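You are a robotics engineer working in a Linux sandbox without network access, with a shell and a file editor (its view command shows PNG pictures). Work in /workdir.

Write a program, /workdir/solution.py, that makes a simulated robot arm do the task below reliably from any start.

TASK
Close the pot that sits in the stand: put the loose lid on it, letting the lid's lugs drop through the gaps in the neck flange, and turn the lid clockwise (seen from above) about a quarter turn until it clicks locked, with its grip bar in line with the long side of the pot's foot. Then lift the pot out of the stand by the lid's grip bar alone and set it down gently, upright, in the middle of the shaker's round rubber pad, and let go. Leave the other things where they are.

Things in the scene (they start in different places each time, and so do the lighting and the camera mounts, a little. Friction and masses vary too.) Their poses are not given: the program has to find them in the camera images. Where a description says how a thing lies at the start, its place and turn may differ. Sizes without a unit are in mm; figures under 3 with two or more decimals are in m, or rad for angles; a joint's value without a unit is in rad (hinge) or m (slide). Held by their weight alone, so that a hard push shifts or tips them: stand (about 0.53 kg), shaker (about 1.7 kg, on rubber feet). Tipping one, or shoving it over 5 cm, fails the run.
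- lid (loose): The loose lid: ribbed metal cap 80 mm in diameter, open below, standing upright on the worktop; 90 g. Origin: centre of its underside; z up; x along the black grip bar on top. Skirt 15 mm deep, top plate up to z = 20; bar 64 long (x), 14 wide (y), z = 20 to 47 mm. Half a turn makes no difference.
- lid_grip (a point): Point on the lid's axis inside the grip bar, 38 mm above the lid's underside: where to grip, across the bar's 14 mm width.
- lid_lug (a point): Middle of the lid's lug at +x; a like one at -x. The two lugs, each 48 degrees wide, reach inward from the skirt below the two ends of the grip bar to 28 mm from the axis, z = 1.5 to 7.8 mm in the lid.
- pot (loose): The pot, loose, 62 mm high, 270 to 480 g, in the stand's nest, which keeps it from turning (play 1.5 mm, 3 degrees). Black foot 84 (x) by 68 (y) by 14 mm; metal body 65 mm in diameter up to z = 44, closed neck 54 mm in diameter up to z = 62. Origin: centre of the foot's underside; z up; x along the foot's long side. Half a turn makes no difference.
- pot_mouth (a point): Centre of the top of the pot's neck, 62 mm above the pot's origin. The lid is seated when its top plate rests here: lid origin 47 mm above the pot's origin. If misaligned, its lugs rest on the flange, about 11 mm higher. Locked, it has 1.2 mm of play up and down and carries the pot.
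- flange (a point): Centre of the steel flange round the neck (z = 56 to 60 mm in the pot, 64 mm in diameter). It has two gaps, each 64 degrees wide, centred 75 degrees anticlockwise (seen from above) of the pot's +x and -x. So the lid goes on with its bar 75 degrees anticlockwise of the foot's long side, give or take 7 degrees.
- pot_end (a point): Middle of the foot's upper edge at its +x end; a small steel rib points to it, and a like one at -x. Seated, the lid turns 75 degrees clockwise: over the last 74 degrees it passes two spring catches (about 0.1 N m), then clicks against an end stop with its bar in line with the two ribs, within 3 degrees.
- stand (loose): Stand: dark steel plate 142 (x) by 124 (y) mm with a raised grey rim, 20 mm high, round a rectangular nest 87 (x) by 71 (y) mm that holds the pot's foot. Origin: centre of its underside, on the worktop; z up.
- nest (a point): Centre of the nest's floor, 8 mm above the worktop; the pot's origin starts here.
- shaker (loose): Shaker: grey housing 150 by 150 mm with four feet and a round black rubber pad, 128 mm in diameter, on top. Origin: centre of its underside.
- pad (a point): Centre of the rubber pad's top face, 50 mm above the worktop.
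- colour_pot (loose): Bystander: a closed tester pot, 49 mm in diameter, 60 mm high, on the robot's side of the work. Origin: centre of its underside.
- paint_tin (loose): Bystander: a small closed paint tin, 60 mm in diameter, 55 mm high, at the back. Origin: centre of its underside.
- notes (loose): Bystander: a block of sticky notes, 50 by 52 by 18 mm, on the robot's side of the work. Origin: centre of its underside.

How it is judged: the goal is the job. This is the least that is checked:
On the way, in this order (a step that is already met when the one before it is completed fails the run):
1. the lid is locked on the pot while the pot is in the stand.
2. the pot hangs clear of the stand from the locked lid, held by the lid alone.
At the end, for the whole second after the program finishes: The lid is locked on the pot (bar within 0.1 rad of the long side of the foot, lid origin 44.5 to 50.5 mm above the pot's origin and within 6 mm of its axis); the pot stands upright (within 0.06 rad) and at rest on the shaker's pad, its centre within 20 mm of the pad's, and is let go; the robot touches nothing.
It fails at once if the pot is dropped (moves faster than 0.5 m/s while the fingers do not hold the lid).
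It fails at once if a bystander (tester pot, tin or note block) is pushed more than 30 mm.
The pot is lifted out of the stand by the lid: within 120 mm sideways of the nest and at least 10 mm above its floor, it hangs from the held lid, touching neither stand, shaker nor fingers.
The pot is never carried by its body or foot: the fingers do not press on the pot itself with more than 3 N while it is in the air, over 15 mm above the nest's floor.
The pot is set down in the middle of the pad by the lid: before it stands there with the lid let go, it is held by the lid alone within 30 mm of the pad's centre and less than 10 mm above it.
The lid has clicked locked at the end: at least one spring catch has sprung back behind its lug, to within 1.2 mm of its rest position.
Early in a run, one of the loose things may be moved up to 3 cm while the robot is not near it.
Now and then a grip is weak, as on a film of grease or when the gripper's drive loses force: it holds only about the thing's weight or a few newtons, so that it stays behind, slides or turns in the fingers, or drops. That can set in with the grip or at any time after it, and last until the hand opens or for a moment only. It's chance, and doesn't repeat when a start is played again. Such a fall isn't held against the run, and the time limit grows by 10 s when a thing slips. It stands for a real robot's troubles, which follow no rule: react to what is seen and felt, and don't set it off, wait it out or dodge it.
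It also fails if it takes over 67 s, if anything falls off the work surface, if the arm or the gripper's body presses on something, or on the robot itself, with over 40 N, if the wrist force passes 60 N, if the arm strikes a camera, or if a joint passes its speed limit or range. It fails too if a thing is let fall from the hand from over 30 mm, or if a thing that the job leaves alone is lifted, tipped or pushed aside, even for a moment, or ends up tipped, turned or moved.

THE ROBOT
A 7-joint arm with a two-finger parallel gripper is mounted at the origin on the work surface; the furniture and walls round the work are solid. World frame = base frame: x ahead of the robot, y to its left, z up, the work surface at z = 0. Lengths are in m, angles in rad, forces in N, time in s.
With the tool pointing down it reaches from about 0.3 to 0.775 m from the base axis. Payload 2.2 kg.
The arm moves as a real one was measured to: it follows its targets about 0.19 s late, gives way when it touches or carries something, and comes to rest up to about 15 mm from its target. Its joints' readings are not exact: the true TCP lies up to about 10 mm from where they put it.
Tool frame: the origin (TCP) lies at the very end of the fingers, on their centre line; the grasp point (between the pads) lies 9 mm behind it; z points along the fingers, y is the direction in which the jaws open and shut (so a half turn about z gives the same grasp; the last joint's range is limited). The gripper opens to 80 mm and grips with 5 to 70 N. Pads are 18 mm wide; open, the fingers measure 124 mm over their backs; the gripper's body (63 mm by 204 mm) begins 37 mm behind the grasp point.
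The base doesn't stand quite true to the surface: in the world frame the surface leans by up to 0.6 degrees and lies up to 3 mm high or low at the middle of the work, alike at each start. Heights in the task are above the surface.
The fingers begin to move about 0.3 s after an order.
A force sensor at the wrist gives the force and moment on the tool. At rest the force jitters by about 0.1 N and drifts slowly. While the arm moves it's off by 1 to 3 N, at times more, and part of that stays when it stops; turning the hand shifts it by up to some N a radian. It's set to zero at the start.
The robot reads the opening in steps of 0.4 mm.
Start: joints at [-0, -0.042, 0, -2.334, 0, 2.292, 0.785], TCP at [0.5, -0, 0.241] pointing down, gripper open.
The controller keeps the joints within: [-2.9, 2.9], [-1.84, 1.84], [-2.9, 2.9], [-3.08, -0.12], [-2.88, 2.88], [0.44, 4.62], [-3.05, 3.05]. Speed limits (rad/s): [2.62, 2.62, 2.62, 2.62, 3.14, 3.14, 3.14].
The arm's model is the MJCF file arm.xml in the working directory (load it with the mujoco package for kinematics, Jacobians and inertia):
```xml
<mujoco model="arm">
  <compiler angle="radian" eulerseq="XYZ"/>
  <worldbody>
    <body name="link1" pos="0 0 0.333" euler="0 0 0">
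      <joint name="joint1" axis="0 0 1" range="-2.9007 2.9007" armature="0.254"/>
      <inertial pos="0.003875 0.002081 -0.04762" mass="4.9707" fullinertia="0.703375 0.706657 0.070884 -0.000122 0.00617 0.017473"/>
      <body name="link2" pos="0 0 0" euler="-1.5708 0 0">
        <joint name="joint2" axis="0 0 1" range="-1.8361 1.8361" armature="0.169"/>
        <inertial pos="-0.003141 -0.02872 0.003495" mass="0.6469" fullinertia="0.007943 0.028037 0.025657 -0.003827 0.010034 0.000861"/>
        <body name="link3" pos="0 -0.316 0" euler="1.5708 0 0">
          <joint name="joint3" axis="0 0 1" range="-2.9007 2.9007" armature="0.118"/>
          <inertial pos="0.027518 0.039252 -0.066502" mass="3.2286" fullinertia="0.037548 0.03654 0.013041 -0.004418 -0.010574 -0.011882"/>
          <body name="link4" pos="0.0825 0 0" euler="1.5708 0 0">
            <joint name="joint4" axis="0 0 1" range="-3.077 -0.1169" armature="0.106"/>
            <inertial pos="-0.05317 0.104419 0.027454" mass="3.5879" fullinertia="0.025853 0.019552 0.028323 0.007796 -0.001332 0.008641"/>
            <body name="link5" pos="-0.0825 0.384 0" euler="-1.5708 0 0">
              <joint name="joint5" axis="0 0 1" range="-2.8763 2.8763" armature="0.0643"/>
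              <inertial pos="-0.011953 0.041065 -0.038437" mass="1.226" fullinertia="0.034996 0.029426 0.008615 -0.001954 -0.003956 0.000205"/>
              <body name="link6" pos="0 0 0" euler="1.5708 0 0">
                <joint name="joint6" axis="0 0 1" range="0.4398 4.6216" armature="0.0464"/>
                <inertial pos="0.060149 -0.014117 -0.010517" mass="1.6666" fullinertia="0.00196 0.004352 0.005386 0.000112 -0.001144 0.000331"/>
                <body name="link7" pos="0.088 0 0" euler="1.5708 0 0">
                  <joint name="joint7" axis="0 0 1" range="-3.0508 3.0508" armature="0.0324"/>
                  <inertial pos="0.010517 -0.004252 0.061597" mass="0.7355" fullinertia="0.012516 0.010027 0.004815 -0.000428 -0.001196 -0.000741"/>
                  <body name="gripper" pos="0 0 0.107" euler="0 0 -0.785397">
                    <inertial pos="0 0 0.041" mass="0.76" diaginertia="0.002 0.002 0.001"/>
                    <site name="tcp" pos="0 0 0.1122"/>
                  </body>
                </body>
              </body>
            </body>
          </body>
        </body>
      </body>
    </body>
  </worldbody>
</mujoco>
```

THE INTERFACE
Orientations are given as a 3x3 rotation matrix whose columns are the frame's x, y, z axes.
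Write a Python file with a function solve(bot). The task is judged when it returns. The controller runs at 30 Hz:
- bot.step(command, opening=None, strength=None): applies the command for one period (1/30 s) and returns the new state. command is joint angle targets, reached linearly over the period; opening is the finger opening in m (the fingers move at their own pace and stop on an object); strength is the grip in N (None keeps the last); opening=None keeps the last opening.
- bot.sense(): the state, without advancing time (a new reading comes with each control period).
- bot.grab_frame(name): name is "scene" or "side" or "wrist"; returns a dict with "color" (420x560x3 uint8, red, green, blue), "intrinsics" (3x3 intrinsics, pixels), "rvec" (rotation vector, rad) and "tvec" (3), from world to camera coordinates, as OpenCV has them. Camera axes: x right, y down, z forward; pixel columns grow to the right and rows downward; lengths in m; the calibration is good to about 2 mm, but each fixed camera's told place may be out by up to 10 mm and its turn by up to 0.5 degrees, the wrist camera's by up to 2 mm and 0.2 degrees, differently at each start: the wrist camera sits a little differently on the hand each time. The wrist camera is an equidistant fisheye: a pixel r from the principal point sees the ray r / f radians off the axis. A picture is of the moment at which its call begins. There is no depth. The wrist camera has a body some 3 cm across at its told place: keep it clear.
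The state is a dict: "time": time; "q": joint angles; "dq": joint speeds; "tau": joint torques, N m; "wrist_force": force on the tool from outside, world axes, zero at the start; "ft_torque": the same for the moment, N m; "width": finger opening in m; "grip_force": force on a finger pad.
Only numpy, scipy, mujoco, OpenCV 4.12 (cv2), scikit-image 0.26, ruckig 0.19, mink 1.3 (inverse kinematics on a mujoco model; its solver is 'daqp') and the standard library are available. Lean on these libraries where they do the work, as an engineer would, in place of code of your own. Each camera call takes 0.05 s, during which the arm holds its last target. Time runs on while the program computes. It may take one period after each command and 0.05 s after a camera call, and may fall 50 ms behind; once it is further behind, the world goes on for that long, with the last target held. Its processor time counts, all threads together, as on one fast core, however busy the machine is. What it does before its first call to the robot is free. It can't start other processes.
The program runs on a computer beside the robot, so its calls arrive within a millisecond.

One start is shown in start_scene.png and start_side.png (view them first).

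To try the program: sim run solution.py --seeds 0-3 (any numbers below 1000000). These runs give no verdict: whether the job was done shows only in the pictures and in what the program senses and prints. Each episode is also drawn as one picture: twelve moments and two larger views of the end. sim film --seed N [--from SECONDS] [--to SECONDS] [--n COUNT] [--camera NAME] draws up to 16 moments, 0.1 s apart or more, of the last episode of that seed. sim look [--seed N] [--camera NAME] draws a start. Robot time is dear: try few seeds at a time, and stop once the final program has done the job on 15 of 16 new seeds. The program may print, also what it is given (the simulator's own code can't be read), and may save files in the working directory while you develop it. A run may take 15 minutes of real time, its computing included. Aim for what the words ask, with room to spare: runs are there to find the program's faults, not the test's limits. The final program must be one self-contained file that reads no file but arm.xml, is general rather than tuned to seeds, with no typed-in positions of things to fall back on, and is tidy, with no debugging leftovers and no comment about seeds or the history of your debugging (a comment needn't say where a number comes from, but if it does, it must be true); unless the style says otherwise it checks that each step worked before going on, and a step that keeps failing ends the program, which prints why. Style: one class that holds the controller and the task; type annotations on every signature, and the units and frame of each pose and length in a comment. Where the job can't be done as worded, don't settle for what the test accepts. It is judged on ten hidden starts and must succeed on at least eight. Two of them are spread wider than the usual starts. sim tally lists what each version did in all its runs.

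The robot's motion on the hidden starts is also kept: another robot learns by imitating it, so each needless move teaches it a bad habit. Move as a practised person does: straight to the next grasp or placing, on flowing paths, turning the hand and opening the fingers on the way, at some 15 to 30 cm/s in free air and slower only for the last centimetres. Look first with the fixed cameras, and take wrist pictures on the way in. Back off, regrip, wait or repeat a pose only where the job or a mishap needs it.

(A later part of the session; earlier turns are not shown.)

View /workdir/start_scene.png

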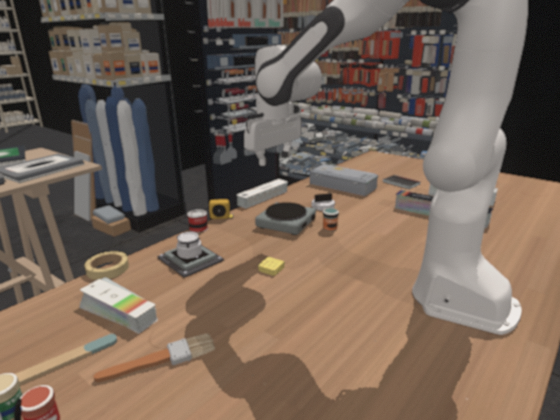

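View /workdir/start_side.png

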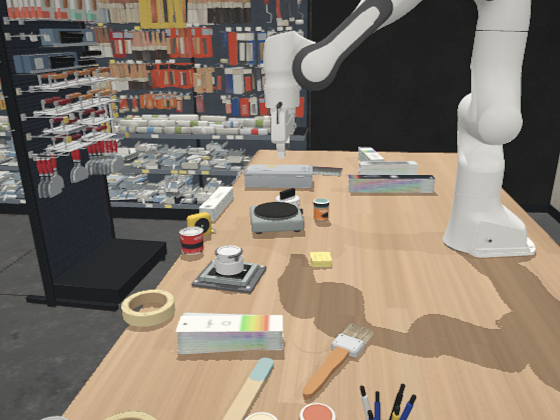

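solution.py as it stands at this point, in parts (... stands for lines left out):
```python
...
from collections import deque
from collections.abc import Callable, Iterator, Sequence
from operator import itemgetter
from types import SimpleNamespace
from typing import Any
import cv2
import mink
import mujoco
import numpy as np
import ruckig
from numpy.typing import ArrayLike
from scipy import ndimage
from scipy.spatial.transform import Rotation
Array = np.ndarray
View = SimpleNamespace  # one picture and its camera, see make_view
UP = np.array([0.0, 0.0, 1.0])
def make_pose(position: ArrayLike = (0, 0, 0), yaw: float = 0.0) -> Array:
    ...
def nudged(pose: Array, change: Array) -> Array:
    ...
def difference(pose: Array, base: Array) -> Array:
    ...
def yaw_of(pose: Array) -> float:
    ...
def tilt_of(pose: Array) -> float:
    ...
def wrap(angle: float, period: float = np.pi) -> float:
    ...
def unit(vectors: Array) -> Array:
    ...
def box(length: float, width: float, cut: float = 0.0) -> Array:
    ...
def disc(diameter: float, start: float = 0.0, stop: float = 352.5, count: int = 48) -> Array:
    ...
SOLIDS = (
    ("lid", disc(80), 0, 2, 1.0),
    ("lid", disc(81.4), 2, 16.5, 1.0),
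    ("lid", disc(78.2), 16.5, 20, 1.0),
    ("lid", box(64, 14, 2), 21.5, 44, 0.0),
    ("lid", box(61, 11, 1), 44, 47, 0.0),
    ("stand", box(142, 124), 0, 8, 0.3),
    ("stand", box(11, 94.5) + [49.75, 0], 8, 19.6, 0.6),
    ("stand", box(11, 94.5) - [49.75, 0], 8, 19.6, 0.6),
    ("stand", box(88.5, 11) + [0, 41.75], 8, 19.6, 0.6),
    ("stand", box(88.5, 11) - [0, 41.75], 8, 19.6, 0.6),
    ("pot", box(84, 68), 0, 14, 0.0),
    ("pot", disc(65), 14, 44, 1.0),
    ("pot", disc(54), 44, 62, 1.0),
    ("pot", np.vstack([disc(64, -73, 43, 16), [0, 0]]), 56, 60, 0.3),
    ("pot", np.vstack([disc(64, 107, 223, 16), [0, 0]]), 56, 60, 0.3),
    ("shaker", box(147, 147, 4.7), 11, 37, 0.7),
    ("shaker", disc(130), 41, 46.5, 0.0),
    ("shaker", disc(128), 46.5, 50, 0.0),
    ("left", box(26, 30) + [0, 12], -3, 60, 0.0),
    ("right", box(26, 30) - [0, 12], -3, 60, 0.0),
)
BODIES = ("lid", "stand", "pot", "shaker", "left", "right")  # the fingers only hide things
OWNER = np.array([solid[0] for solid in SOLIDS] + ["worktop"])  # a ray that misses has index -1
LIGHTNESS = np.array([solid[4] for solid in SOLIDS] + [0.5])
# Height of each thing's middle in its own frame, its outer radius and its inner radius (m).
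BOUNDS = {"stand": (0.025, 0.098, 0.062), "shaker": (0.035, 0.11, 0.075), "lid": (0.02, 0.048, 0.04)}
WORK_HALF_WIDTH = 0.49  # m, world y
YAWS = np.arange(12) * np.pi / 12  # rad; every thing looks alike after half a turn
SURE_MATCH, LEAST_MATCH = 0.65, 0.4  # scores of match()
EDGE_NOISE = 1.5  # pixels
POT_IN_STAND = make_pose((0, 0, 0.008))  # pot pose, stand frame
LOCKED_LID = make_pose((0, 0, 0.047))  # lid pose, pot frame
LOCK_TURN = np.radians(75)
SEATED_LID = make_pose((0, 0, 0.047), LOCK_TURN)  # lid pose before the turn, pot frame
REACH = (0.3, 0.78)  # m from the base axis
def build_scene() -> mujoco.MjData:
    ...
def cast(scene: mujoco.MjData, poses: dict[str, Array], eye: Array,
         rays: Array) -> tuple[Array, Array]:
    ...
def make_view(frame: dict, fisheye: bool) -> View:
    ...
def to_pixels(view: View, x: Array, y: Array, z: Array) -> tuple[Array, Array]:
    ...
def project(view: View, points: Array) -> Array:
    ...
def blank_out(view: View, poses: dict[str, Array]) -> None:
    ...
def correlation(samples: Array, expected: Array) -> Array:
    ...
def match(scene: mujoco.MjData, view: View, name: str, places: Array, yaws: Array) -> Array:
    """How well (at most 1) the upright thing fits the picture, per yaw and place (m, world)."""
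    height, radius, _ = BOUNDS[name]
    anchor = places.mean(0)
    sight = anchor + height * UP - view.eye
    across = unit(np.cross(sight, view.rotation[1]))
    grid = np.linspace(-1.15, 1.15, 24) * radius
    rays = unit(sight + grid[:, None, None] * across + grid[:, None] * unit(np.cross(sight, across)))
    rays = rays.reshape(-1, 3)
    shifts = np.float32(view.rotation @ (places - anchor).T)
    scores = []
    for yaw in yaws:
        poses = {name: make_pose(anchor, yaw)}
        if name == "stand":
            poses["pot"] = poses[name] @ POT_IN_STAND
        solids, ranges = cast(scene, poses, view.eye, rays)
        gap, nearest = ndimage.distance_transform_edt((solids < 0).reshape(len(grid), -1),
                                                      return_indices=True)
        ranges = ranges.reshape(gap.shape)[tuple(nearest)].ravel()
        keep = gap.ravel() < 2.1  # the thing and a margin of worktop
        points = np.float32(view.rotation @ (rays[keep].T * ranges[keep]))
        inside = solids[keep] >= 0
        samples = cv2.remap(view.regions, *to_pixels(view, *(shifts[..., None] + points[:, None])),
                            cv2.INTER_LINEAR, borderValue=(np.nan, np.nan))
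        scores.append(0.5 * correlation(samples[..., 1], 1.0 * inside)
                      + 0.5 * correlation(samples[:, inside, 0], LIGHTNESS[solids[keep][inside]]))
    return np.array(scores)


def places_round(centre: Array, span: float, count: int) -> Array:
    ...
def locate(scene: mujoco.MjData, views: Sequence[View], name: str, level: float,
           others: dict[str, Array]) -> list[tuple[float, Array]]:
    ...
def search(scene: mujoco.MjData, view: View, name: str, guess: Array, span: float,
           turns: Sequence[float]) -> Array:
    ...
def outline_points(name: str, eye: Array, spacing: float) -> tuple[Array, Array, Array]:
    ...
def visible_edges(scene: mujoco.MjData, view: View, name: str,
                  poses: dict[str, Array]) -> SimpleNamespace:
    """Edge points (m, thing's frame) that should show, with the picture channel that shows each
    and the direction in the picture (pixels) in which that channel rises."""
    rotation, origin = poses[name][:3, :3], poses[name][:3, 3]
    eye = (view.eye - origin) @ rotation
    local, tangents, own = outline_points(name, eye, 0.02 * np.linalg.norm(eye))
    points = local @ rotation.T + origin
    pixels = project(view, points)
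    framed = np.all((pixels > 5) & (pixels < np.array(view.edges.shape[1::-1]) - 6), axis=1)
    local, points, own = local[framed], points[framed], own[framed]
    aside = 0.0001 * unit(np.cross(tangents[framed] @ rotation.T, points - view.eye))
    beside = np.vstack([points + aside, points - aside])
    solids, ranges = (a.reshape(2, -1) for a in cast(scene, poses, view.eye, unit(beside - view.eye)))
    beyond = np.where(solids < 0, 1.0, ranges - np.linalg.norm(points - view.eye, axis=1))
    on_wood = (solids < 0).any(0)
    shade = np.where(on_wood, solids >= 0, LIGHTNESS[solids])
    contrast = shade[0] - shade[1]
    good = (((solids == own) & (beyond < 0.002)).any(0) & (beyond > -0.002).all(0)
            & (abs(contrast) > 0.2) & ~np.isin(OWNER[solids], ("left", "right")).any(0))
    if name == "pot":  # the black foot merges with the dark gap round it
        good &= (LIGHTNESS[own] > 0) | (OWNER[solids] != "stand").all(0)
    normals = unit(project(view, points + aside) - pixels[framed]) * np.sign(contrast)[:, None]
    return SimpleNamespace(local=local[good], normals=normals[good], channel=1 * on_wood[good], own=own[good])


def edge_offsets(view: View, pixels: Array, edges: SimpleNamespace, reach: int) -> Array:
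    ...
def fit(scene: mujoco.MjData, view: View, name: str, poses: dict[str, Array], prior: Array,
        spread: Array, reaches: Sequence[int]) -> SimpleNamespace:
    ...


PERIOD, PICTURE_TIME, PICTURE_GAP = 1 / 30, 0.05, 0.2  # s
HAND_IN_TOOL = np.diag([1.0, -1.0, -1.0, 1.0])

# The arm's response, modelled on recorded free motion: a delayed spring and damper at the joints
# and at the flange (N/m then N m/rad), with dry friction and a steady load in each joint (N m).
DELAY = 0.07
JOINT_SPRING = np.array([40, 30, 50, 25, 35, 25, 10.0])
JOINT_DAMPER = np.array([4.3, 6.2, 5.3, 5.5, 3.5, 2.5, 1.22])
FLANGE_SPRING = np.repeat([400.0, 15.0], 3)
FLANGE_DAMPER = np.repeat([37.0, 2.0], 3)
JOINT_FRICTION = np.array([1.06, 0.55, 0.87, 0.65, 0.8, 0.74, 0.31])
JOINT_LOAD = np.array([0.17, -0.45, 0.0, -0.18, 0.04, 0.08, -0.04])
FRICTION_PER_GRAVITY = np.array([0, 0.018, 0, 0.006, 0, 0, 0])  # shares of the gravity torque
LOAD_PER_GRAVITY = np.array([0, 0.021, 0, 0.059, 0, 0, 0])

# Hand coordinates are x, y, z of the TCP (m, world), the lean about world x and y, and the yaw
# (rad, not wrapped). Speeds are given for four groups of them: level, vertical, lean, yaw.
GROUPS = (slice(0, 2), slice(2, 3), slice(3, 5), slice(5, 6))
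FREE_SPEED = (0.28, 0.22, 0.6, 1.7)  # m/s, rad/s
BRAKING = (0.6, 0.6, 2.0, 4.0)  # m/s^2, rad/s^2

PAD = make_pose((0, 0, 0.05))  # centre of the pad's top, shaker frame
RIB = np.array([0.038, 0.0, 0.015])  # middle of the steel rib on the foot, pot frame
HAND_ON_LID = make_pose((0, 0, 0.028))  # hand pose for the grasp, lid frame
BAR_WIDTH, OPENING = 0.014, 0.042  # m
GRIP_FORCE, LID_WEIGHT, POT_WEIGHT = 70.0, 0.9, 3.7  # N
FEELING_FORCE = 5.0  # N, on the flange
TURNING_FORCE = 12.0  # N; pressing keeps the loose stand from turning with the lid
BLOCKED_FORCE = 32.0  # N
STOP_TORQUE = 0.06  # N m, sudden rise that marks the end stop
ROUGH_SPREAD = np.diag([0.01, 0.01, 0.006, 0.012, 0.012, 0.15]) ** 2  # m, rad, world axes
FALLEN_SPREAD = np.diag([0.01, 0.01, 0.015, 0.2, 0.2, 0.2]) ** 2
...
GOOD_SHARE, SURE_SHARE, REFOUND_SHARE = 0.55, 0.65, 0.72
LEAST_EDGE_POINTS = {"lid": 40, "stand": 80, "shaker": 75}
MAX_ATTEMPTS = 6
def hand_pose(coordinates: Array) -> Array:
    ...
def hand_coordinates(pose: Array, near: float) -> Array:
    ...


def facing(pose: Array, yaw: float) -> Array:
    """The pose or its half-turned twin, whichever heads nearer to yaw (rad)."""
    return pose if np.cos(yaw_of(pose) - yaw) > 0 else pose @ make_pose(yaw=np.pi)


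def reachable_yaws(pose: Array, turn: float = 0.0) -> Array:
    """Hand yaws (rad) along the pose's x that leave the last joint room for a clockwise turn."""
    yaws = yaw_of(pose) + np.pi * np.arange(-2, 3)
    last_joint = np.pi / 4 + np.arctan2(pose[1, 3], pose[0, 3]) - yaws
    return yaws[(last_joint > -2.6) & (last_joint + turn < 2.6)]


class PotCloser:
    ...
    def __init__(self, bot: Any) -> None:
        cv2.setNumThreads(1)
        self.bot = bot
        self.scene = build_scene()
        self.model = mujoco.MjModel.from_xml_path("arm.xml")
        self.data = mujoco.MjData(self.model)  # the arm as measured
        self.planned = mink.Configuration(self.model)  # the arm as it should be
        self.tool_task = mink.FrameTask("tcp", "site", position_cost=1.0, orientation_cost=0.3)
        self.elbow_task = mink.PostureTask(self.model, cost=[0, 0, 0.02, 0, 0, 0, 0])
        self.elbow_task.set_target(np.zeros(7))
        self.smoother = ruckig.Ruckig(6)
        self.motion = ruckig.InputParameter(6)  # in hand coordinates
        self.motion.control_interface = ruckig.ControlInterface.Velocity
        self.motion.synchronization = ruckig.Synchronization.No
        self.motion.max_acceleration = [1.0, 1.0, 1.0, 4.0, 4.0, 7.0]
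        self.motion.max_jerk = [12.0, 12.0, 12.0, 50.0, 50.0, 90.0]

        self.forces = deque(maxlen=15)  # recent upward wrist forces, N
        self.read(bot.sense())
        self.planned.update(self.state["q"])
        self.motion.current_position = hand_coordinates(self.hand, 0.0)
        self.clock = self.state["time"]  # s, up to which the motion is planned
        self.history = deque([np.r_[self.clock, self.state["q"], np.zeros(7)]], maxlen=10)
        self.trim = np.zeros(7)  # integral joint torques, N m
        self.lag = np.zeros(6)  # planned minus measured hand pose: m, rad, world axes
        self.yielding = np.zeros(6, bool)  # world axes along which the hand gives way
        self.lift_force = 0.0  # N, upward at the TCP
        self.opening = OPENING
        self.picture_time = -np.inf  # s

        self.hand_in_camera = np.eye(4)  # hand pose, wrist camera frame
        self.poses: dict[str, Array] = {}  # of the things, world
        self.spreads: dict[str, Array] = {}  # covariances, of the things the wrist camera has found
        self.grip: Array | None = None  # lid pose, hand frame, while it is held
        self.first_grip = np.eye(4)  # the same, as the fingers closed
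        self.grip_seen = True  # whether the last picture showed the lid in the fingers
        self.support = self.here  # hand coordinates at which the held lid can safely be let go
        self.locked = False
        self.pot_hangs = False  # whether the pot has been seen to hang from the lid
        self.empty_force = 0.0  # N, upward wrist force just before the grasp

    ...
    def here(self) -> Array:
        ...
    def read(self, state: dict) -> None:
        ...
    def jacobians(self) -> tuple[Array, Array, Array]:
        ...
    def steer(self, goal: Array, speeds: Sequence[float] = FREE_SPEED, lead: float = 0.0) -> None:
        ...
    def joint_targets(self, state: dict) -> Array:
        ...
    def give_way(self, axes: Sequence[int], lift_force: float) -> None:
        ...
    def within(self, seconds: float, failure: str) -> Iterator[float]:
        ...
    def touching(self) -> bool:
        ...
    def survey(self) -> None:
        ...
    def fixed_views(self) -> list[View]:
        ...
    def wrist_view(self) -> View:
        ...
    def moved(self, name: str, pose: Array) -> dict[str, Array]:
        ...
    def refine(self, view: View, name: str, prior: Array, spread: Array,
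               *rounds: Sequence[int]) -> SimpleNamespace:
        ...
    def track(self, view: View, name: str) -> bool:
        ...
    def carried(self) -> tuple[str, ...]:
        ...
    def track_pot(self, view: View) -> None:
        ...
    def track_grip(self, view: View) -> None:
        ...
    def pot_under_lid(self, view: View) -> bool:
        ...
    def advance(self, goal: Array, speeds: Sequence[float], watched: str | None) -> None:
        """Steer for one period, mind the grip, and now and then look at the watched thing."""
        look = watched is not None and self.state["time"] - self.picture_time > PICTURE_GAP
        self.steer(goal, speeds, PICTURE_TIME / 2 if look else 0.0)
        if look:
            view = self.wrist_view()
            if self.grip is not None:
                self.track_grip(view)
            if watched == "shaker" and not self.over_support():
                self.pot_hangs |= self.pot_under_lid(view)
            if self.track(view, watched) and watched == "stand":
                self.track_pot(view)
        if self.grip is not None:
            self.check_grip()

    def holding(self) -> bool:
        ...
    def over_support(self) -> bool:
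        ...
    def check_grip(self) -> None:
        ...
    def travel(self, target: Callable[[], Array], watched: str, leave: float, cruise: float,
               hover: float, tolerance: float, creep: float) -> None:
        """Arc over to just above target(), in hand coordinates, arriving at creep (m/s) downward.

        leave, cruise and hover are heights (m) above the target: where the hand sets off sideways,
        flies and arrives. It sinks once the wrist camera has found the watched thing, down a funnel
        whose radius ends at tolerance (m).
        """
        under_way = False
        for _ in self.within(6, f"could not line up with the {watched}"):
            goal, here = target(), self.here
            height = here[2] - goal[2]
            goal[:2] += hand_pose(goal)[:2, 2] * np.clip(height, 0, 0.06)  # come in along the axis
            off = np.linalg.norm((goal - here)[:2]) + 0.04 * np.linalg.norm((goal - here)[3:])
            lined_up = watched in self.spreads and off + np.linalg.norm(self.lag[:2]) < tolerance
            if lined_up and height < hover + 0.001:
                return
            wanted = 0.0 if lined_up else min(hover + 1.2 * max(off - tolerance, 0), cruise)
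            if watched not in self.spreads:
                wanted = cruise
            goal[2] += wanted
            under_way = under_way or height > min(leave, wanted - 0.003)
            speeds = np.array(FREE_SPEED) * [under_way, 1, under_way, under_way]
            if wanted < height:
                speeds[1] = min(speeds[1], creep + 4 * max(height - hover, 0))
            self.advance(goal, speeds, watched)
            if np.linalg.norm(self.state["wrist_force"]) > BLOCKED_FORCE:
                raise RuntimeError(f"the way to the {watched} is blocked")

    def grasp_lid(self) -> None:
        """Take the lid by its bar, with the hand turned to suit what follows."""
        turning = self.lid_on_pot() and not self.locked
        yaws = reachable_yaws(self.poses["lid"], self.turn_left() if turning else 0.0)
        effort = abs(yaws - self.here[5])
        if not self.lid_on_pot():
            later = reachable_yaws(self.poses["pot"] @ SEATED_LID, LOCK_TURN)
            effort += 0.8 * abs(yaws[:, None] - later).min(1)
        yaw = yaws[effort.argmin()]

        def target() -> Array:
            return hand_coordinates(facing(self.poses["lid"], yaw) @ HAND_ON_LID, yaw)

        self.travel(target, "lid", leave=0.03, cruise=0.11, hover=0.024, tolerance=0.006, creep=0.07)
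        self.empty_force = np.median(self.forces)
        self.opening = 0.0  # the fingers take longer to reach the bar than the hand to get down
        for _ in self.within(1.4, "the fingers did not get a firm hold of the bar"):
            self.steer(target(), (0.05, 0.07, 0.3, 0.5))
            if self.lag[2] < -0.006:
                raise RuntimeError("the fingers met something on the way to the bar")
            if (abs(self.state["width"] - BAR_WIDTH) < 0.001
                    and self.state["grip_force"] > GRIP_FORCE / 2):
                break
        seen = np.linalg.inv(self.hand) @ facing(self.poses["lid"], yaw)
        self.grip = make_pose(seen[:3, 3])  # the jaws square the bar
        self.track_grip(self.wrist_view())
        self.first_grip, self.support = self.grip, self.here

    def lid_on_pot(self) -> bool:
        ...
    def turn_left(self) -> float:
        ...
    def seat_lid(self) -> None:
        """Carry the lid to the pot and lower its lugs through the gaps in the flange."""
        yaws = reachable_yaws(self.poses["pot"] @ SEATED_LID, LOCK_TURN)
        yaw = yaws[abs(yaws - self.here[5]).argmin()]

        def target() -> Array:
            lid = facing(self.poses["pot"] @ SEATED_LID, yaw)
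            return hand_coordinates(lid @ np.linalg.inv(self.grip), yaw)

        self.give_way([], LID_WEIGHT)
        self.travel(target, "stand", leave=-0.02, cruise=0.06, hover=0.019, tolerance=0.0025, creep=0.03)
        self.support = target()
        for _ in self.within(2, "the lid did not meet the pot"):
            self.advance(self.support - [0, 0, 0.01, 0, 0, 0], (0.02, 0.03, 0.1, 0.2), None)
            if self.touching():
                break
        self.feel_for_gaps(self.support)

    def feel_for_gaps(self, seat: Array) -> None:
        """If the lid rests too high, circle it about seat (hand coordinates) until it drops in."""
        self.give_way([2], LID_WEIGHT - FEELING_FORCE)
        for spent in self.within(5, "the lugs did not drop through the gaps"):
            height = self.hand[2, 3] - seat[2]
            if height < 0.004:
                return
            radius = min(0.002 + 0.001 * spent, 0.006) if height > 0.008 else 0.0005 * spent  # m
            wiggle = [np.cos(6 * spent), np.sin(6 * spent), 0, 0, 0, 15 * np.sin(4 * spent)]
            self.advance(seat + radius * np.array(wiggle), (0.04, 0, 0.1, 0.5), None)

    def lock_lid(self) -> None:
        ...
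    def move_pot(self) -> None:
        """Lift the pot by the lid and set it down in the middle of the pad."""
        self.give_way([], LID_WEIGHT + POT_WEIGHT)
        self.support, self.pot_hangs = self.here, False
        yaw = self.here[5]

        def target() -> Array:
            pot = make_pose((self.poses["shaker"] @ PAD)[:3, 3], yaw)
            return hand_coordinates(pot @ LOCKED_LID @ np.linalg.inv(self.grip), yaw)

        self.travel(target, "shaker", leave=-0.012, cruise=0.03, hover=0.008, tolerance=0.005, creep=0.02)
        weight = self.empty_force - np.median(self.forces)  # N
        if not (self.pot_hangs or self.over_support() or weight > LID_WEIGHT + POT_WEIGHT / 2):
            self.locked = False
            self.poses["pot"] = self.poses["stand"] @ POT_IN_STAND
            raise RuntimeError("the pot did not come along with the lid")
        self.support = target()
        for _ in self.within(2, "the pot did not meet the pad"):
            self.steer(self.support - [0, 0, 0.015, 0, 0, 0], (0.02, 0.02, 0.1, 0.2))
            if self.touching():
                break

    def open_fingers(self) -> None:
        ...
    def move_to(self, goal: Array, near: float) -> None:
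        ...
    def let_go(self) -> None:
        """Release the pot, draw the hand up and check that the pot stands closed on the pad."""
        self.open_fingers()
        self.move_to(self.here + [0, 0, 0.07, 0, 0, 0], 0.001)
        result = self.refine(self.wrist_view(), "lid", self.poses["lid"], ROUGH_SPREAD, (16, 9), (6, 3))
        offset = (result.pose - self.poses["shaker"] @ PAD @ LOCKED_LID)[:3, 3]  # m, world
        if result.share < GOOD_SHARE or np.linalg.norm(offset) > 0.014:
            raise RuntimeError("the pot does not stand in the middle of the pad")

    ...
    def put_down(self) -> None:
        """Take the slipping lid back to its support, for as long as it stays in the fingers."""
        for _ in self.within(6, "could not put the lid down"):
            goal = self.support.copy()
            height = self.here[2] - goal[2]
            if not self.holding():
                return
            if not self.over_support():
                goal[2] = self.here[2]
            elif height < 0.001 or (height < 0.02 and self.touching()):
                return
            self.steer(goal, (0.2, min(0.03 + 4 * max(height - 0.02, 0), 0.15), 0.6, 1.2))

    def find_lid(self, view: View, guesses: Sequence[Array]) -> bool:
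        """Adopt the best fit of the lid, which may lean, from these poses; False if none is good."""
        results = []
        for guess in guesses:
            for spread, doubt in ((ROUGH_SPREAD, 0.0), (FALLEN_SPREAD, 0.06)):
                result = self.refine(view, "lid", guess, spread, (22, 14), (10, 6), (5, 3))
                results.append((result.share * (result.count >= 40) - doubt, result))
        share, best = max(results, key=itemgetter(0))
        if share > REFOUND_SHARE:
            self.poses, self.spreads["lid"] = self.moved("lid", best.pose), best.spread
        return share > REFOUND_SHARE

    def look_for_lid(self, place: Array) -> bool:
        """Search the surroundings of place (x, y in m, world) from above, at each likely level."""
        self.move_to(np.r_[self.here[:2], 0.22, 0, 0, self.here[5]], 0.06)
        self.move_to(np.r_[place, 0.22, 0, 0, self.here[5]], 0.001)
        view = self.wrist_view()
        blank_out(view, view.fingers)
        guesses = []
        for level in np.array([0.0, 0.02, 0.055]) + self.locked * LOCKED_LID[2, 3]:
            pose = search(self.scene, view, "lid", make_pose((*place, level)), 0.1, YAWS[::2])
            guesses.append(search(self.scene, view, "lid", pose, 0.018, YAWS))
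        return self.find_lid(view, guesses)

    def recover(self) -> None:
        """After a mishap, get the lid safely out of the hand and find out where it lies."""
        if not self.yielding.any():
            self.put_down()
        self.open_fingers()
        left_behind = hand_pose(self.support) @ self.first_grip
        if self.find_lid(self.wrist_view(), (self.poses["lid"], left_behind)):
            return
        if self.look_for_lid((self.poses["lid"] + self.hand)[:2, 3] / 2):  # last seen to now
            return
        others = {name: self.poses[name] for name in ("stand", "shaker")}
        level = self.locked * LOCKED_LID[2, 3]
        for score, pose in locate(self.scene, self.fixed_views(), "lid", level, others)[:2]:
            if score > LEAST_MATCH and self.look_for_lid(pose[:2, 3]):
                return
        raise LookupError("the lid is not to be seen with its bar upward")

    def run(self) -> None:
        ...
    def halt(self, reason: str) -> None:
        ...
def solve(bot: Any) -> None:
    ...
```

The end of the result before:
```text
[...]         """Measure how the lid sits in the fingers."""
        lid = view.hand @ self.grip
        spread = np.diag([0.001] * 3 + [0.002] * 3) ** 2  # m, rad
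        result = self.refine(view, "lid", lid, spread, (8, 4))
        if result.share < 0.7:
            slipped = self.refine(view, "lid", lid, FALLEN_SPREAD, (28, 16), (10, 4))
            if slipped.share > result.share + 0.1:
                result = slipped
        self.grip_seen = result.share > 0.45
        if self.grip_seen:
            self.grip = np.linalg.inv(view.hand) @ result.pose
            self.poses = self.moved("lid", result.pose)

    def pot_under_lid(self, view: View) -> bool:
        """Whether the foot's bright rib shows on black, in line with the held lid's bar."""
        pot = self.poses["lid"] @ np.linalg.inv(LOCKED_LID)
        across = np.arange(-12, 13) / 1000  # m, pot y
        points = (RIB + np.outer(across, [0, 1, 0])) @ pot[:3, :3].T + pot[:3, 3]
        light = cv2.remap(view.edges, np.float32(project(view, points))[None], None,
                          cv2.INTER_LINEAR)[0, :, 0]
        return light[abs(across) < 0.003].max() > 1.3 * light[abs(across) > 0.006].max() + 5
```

```bash
cd /workdir; cat vis.py task.py > solution.py; python - <<'E'
s=open('solution.py').read()
def rep(a,b):
    global s
    assert s.count(a)==1,a
    s=s.replace(a,b)
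rep(", own=own[good])",")")
rep('''BOUNDS = {"stand": (0.025, 0.098, 0.062), "shaker": (0.035, 0.11, 0.075), "lid"''','''BOUNDS = {"stand": (0.025, 0.098, 0.062),
          "shaker": (0.035, 0.11, 0.075),
          "lid"''')
rep('''    rays = unit(sight + grid[:, None, None] * across + grid[:, None] * unit(np.cross(sight, across)))
    rays = rays.reshape(-1, 3)
''','''    upward = unit(np.cross(sight, across))
    rays = unit(sight + grid[:, None, None] * across + grid[:, None] * upward).reshape(-1, 3)
''')
rep('''    beside = np.vstack([points + aside, points - aside])''','''    rays = unit(np.vstack([points + aside, points - aside]) - view.eye)''');rep("unit(beside - view.eye)))","rays))")
rep("cruise=0.11, hover=0.024, tol","cruise=0.11, hover=0.024,\n                    tol")
rep("hover=0.019, tol","hover=0.019,\n                    tol");rep("hover=0.008, tol","hover=0.008,\n                    tol")
rep('''        result = self.refine(self.wrist_view(), "lid",''','''        view = self.wrist_view()
        result = self.refine(view, "lid",''')
rep('''def reachable_yaws(''','''def middle_yaw(pose: Array) -> float:
    """Hand yaw (rad) that puts the last joint in the middle of its range, above the pose."""
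    return np.pi / 4 + np.arctan2(pose[1, 3], pose[0, 3])


def reachable_yaws(''')
rep('''np.pi / 4 + np.arctan2(pose[1, 3], pose[0, 3]) - yaws
    return yaws[(last_joint > -2.6) & (last_joint + turn < 2.6)]''','''middle_yaw(pose) - yaws
    return yaws[(last_joint > -WRIST_RANGE) & (last_joint + turn < WRIST_RANGE)]''')
rep("BRAKING = (","WRIST_RANGE = 2.6  # rad, usable travel of the last joint each way\nBRAKING = (")
rep('''        yaw = self.here[5]
''','''        middle = middle_yaw(self.poses["shaker"])
        yaw = np.clip(self.here[5], middle - WRIST_RANGE, middle + WRIST_RANGE)
''')
rep("DELAY = 0.07","DELAY = 0.07  # s");rep("        self.opening = OPENING\n        self.pic","        self.opening = OPENING  # m, ordered\n        self.pic")
rep('''"""Adopt the best fit of the lid, which may lean, from these poses; False if none is good."""''','''"""Adopt the best fit of the lid, which may lean, from these poses (world), if it is good."""''')
rep('''from these poses (world), if it is good."""''','''from these poses (world), if good."""''')
rep("            height = self.hand[2, 3] - seat[2]\n","            height = self.hand[2, 3] - seat[2]  # m above the seat\n")
rep("            height = self.here[2] - goal[2]\n","            height = self.here[2] - goal[2]  # m above the support\n")
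rep("            height = here[2] - goal[2]\n","            height = here[2] - goal[2]  # m above the target\n")
rep("@ self.first_grip\n","@ self.first_grip  # lid pose, world\n")
open('solution.py','w').write(s)
E
awk 'length>100{print FNR": "$0}' solution.py; sim run solution.py --seeds 1000-1015 > final.log; sed 's/(forces smoothed.*limit)//' final.log | grep -v 'drawn\|printed'
python - <<'E'
import re,cv2,numpy as np
P=re.findall(r'picture: (\S+)',open('/workdir/final.log').read());im=[cv2.resize(cv2.imread(p)[675:],None,fx=.75,fy=.75,interpolation=cv2.INTER_AREA) for p in P]
for k in(0,1): cv2.imwrite(f'/workdir/e{k}.png',np.vstack([np.hstack(im[k*8+i*2:k*8+i*2+2]) for i in range(4)]))
E
```

View /workdir/e0.png

View /workdir/e1.png

```text
seed 1000: ran (13.41 s, 0.07 s of it while the program computed)
  peaks : {'wrist_N': 14.18, 'joint_speed': 0.69}
    Done: the locked pot stands on the pad.
seed 1001: ran (11.89 s, 0.06 s of it while the program computed)
  peaks : {'wrist_N': 15.72, 'joint_speed': 0.7}
    Done: the locked pot stands on the pad.
seed 1002: ran (13.96 s, 0.14 s of it while the program computed)
  peaks : {'wrist_N': 14.67, 'joint_speed': 0.58}
    Done: the locked pot stands on the pad.
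seed 1003: ran (11.75 s)
  peaks : {'wrist_N': 16.28, 'joint_speed': 0.66}
    Done: the locked pot stands on the pad.
seed 1004: ran (13.43 s, 0.07 s of it while the program computed)
  peaks : {'wrist_N': 13.85, 'joint_speed': 0.45}
    Done: the locked pot stands on the pad.
seed 1005: ran (12.28 s, 0.1 s of it while the program computed)
  peaks : {'wrist_N': 12.86, 'joint_speed': 0.47}
    Done: the locked pot stands on the pad.
seed 1006: ran (12.67 s, 0.17 s of it while the program computed)
  peaks : {'wrist_N': 13.96, 'joint_speed': 0.67}
    Done: the locked pot stands on the pad.
seed 1007: ran (14.37 s, 0.11 s of it while the program computed)
  peaks : {'wrist_N': 12.21, 'joint_speed': 0.67}
    2.3 s: the grip on the bar is giving way
    Done: the locked pot stands on the pad.
seed 1008: ran (12.83 s)
  peaks : {'wrist_N': 14.7, 'joint_speed': 0.67}
    Done: the locked pot stands on the pad.
seed 1009: ran (17.17 s, 0.08 s of it while the program computed)
  peaks : {'wrist_N': 11.77, 'joint_speed': 0.68}
    2.6 s: the grip on the bar is giving way
    8.2 s: the grip on the bar is giving way
    Done: the locked pot stands on the pad.
seed 1010: ran (13.88 s, 0.1 s of it while the program computed)
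  peaks : {'wrist_N': 16.13, 'joint_speed': 0.69}
    Done: the locked pot stands on the pad.
seed 1011: ran (11.38 s)
  peaks : {'wrist_N': 16.12, 'joint_speed': 0.43}
    Done: the locked pot stands on the pad.
seed 1012: ran (12.52 s, 0.07 s of it while the program computed)
  peaks : {'wrist_N': 15.83, 'joint_speed': 0.46}
    Done: the locked pot stands on the pad.
seed 1013: ran (12.67 s, 0.09 s of it while the program computed)
  peaks : {'wrist_N': 15.26, 'joint_speed': 0.47}
    Done: the locked pot stands on the pad.
seed 1014: ran (12.12 s, 0.16 s of it while the program computed)
  peaks : {'wrist_N': 15.59, 'joint_speed': 0.68}
    Done: the locked pot stands on the pad.
seed 1015: ran (14.74 s, 0.07 s of it while the program computed)
  peaks : {'wrist_N': 14.13, 'joint_speed': 0.46}
    7.0 s: the grip on the bar is giving way
    Done: the locked pot stands on the pad.
16 run
```

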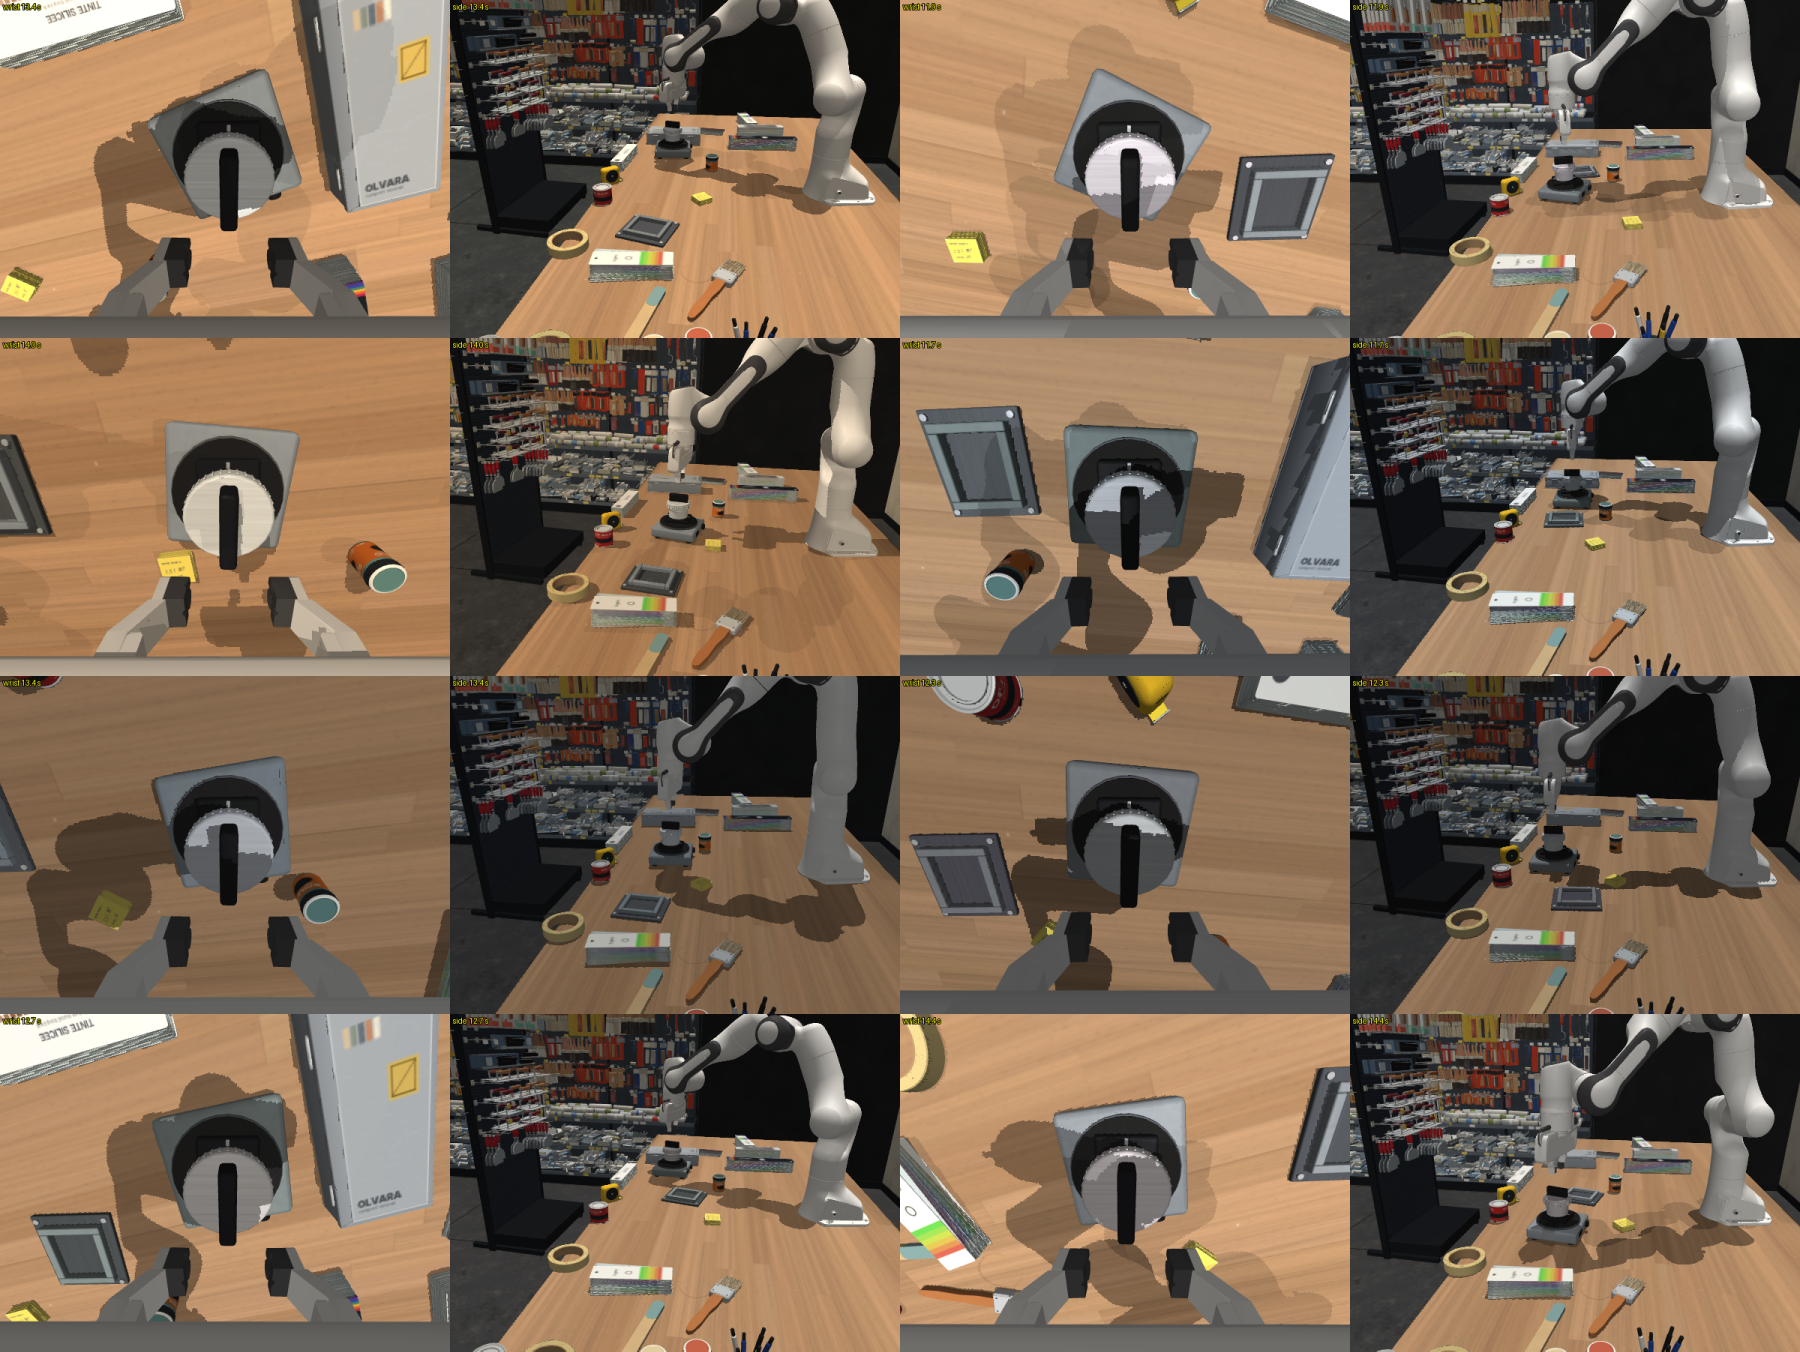

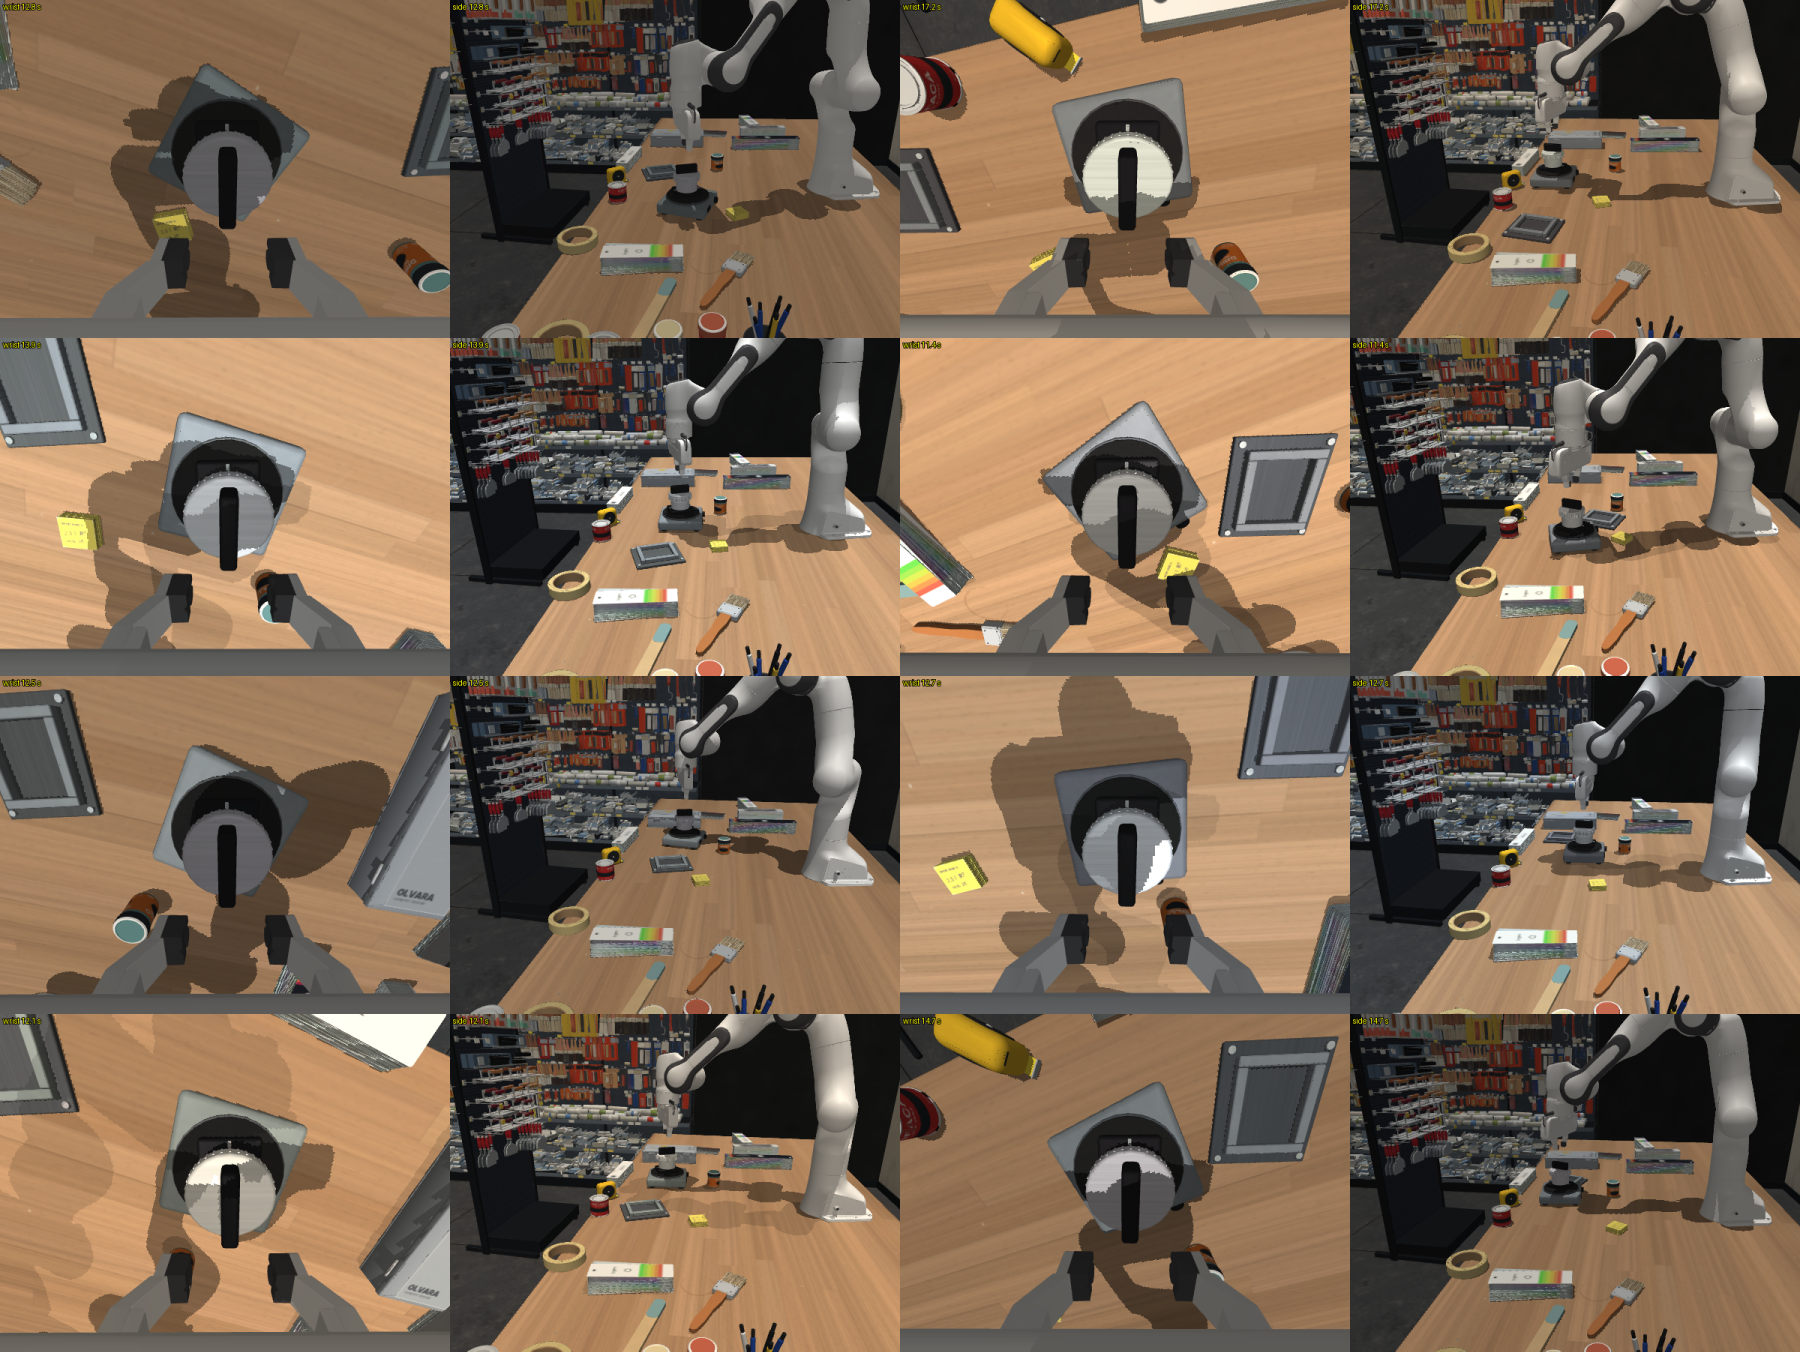

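```bash
cd /workdir; a=$(sim film --seed 1009 --from 2.0 --to 3.4 --n 8 --camera wrist | grep -o '/workdir\S*png'); b=$(sim film --seed 1009 --from 7.4 --to 9.5 --n 8 --camera wrist| grep -o '/workdir\S*png'); python -c "
import cv2,numpy as np;cv2.imwrite('m.png',np.vstack([cv2.imread('$a'),cv2.imread('$b')]))"; sim tally | tail -20; mkdir -p scratch; for f in *.py *.log *.sh *.npy e?.png m_*.png d; do [ $f != solution.py ] && mv $f scratch/; done; grep -n -i 'seed\|pickle\|open(' solution.py; ls
```

View /workdir/m.png

```text
versions 1-1: 4 runs
version 2, snap.py: 30 runs, on seeds 0-29; peak wrist force 0 N, highest fall 0 mm, largest shift of a thing to be left alone 0 mm
version 3, dev.py: 1 runs, on seeds 0; peak wrist force 7 N, highest fall 0 mm, largest shift of a thing to be left alone 0 mm
version 4, dev.py: 4 runs, on seeds 1-4; peak wrist force 16 N, highest fall 1 mm, largest shift of a thing to be left alone 0 mm
version 5, dev.py: 10 runs, on seeds 5-14; peak wrist force 17 N, highest fall 1 mm, largest shift of a thing to be left alone 0 mm
version 6, dev.py: 1 runs, on seeds 12; peak wrist force 12 N, highest fall 73 mm, largest shift of a thing to be left alone 0 mm
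version 7, dev.py: 1 runs, on seeds 7; peak wrist force 14 N, highest fall 45 mm, largest shift of a thing to be left alone 34 mm
version 8, dev.py: 1 runs, on seeds 5; peak wrist force 14 N, highest fall 1 mm, largest shift of a thing to be left alone 0 mm
version 9, dev.py: 1 runs, on seeds 11; peak wrist force 16 N, highest fall 9 mm, largest shift of a thing to be left alone 0 mm
version 10, dev.py: 1 runs, on seeds 15; peak wrist force 15 N, highest fall 37 mm, largest shift of a thing to be left alone 0 mm
version 11, dev.py: 1 runs, on seeds 16; peak wrist force 13 N, highest fall 64 mm, largest shift of a thing to be left alone 0 mm
version 12, dev.py: 1 runs, on seeds 17; peak wrist force 11 N, highest fall 12 mm, largest shift of a thing to be left alone 0 mm
version 13, solution.py as it stands: 16 runs, on seeds 1000-1015; peak wrist force 16 N, highest fall 0 mm, largest shift of a thing to be left alone 0 mm
arm.xml
m.png
pics
scratch
solution.py
start_scene.png
start_side.png
```

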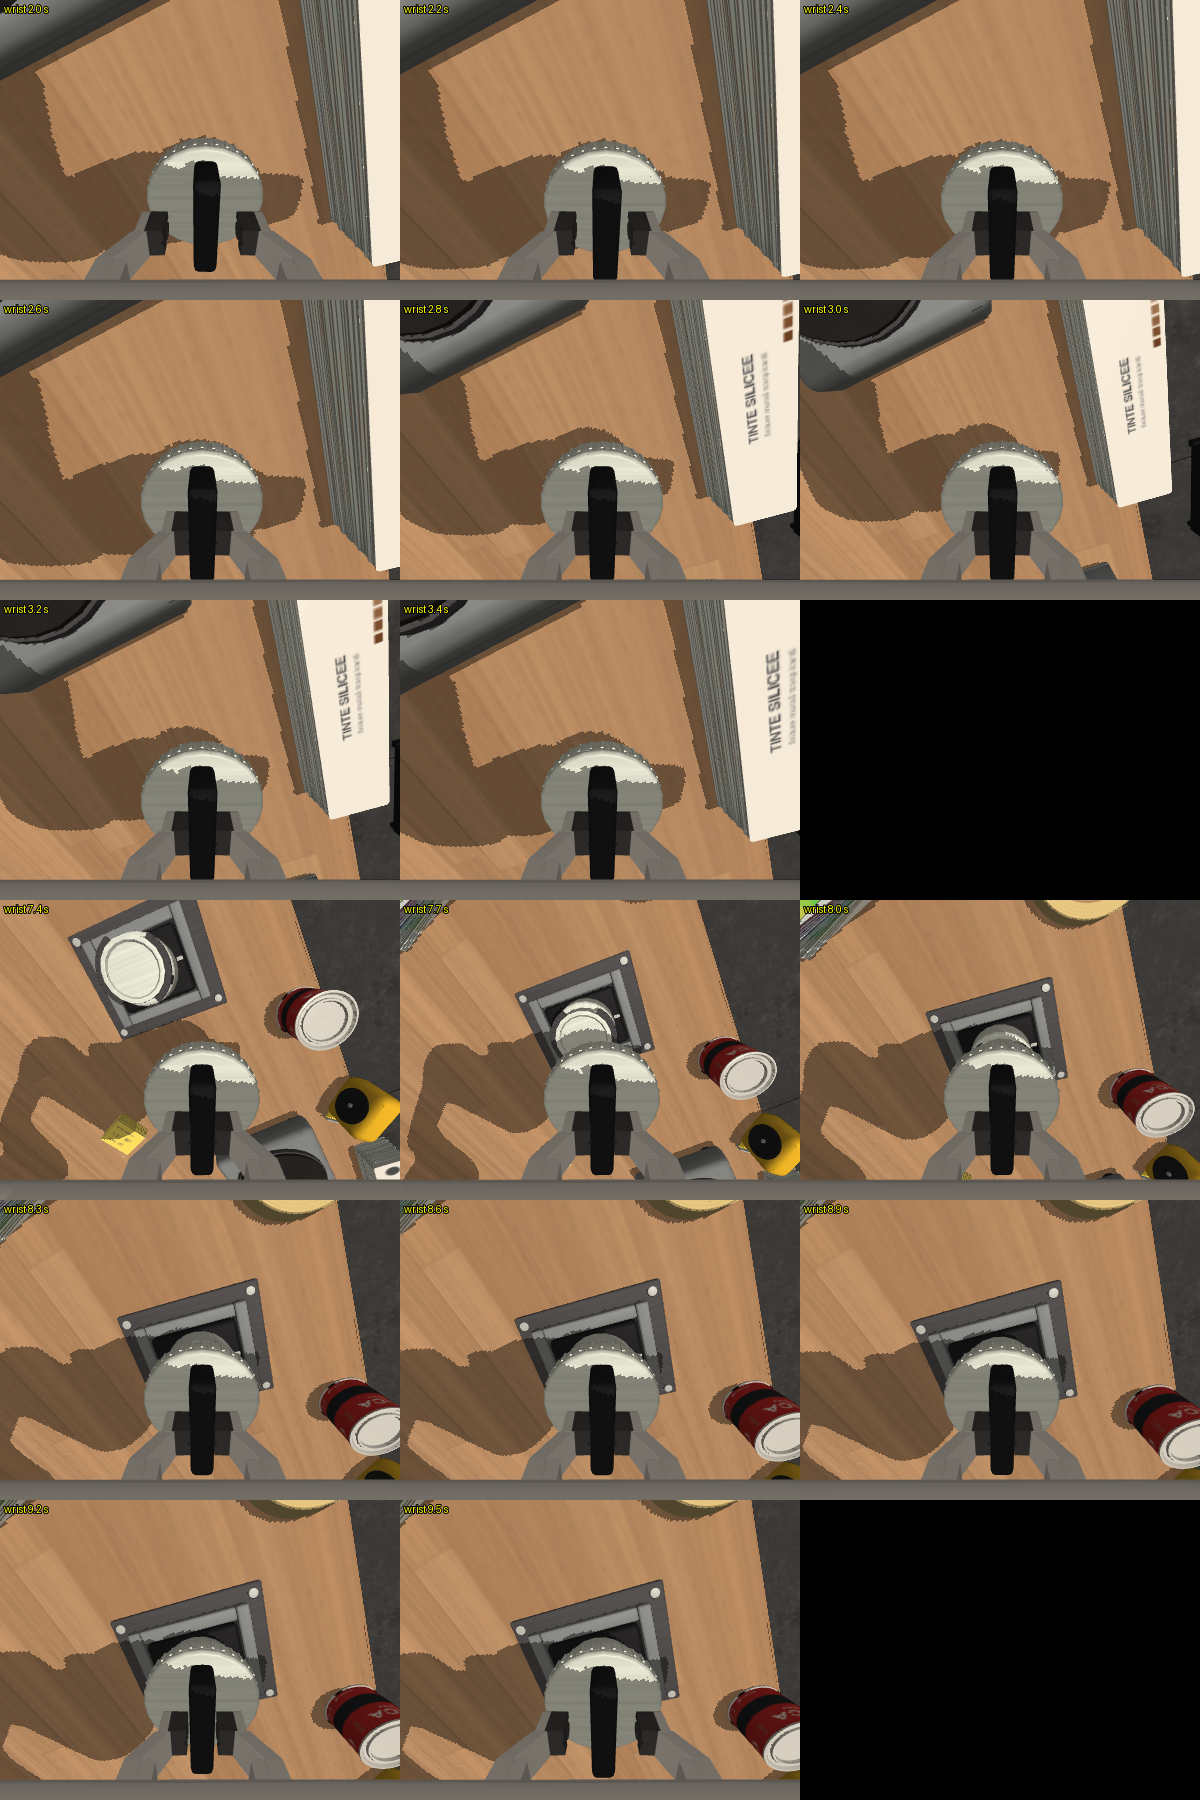

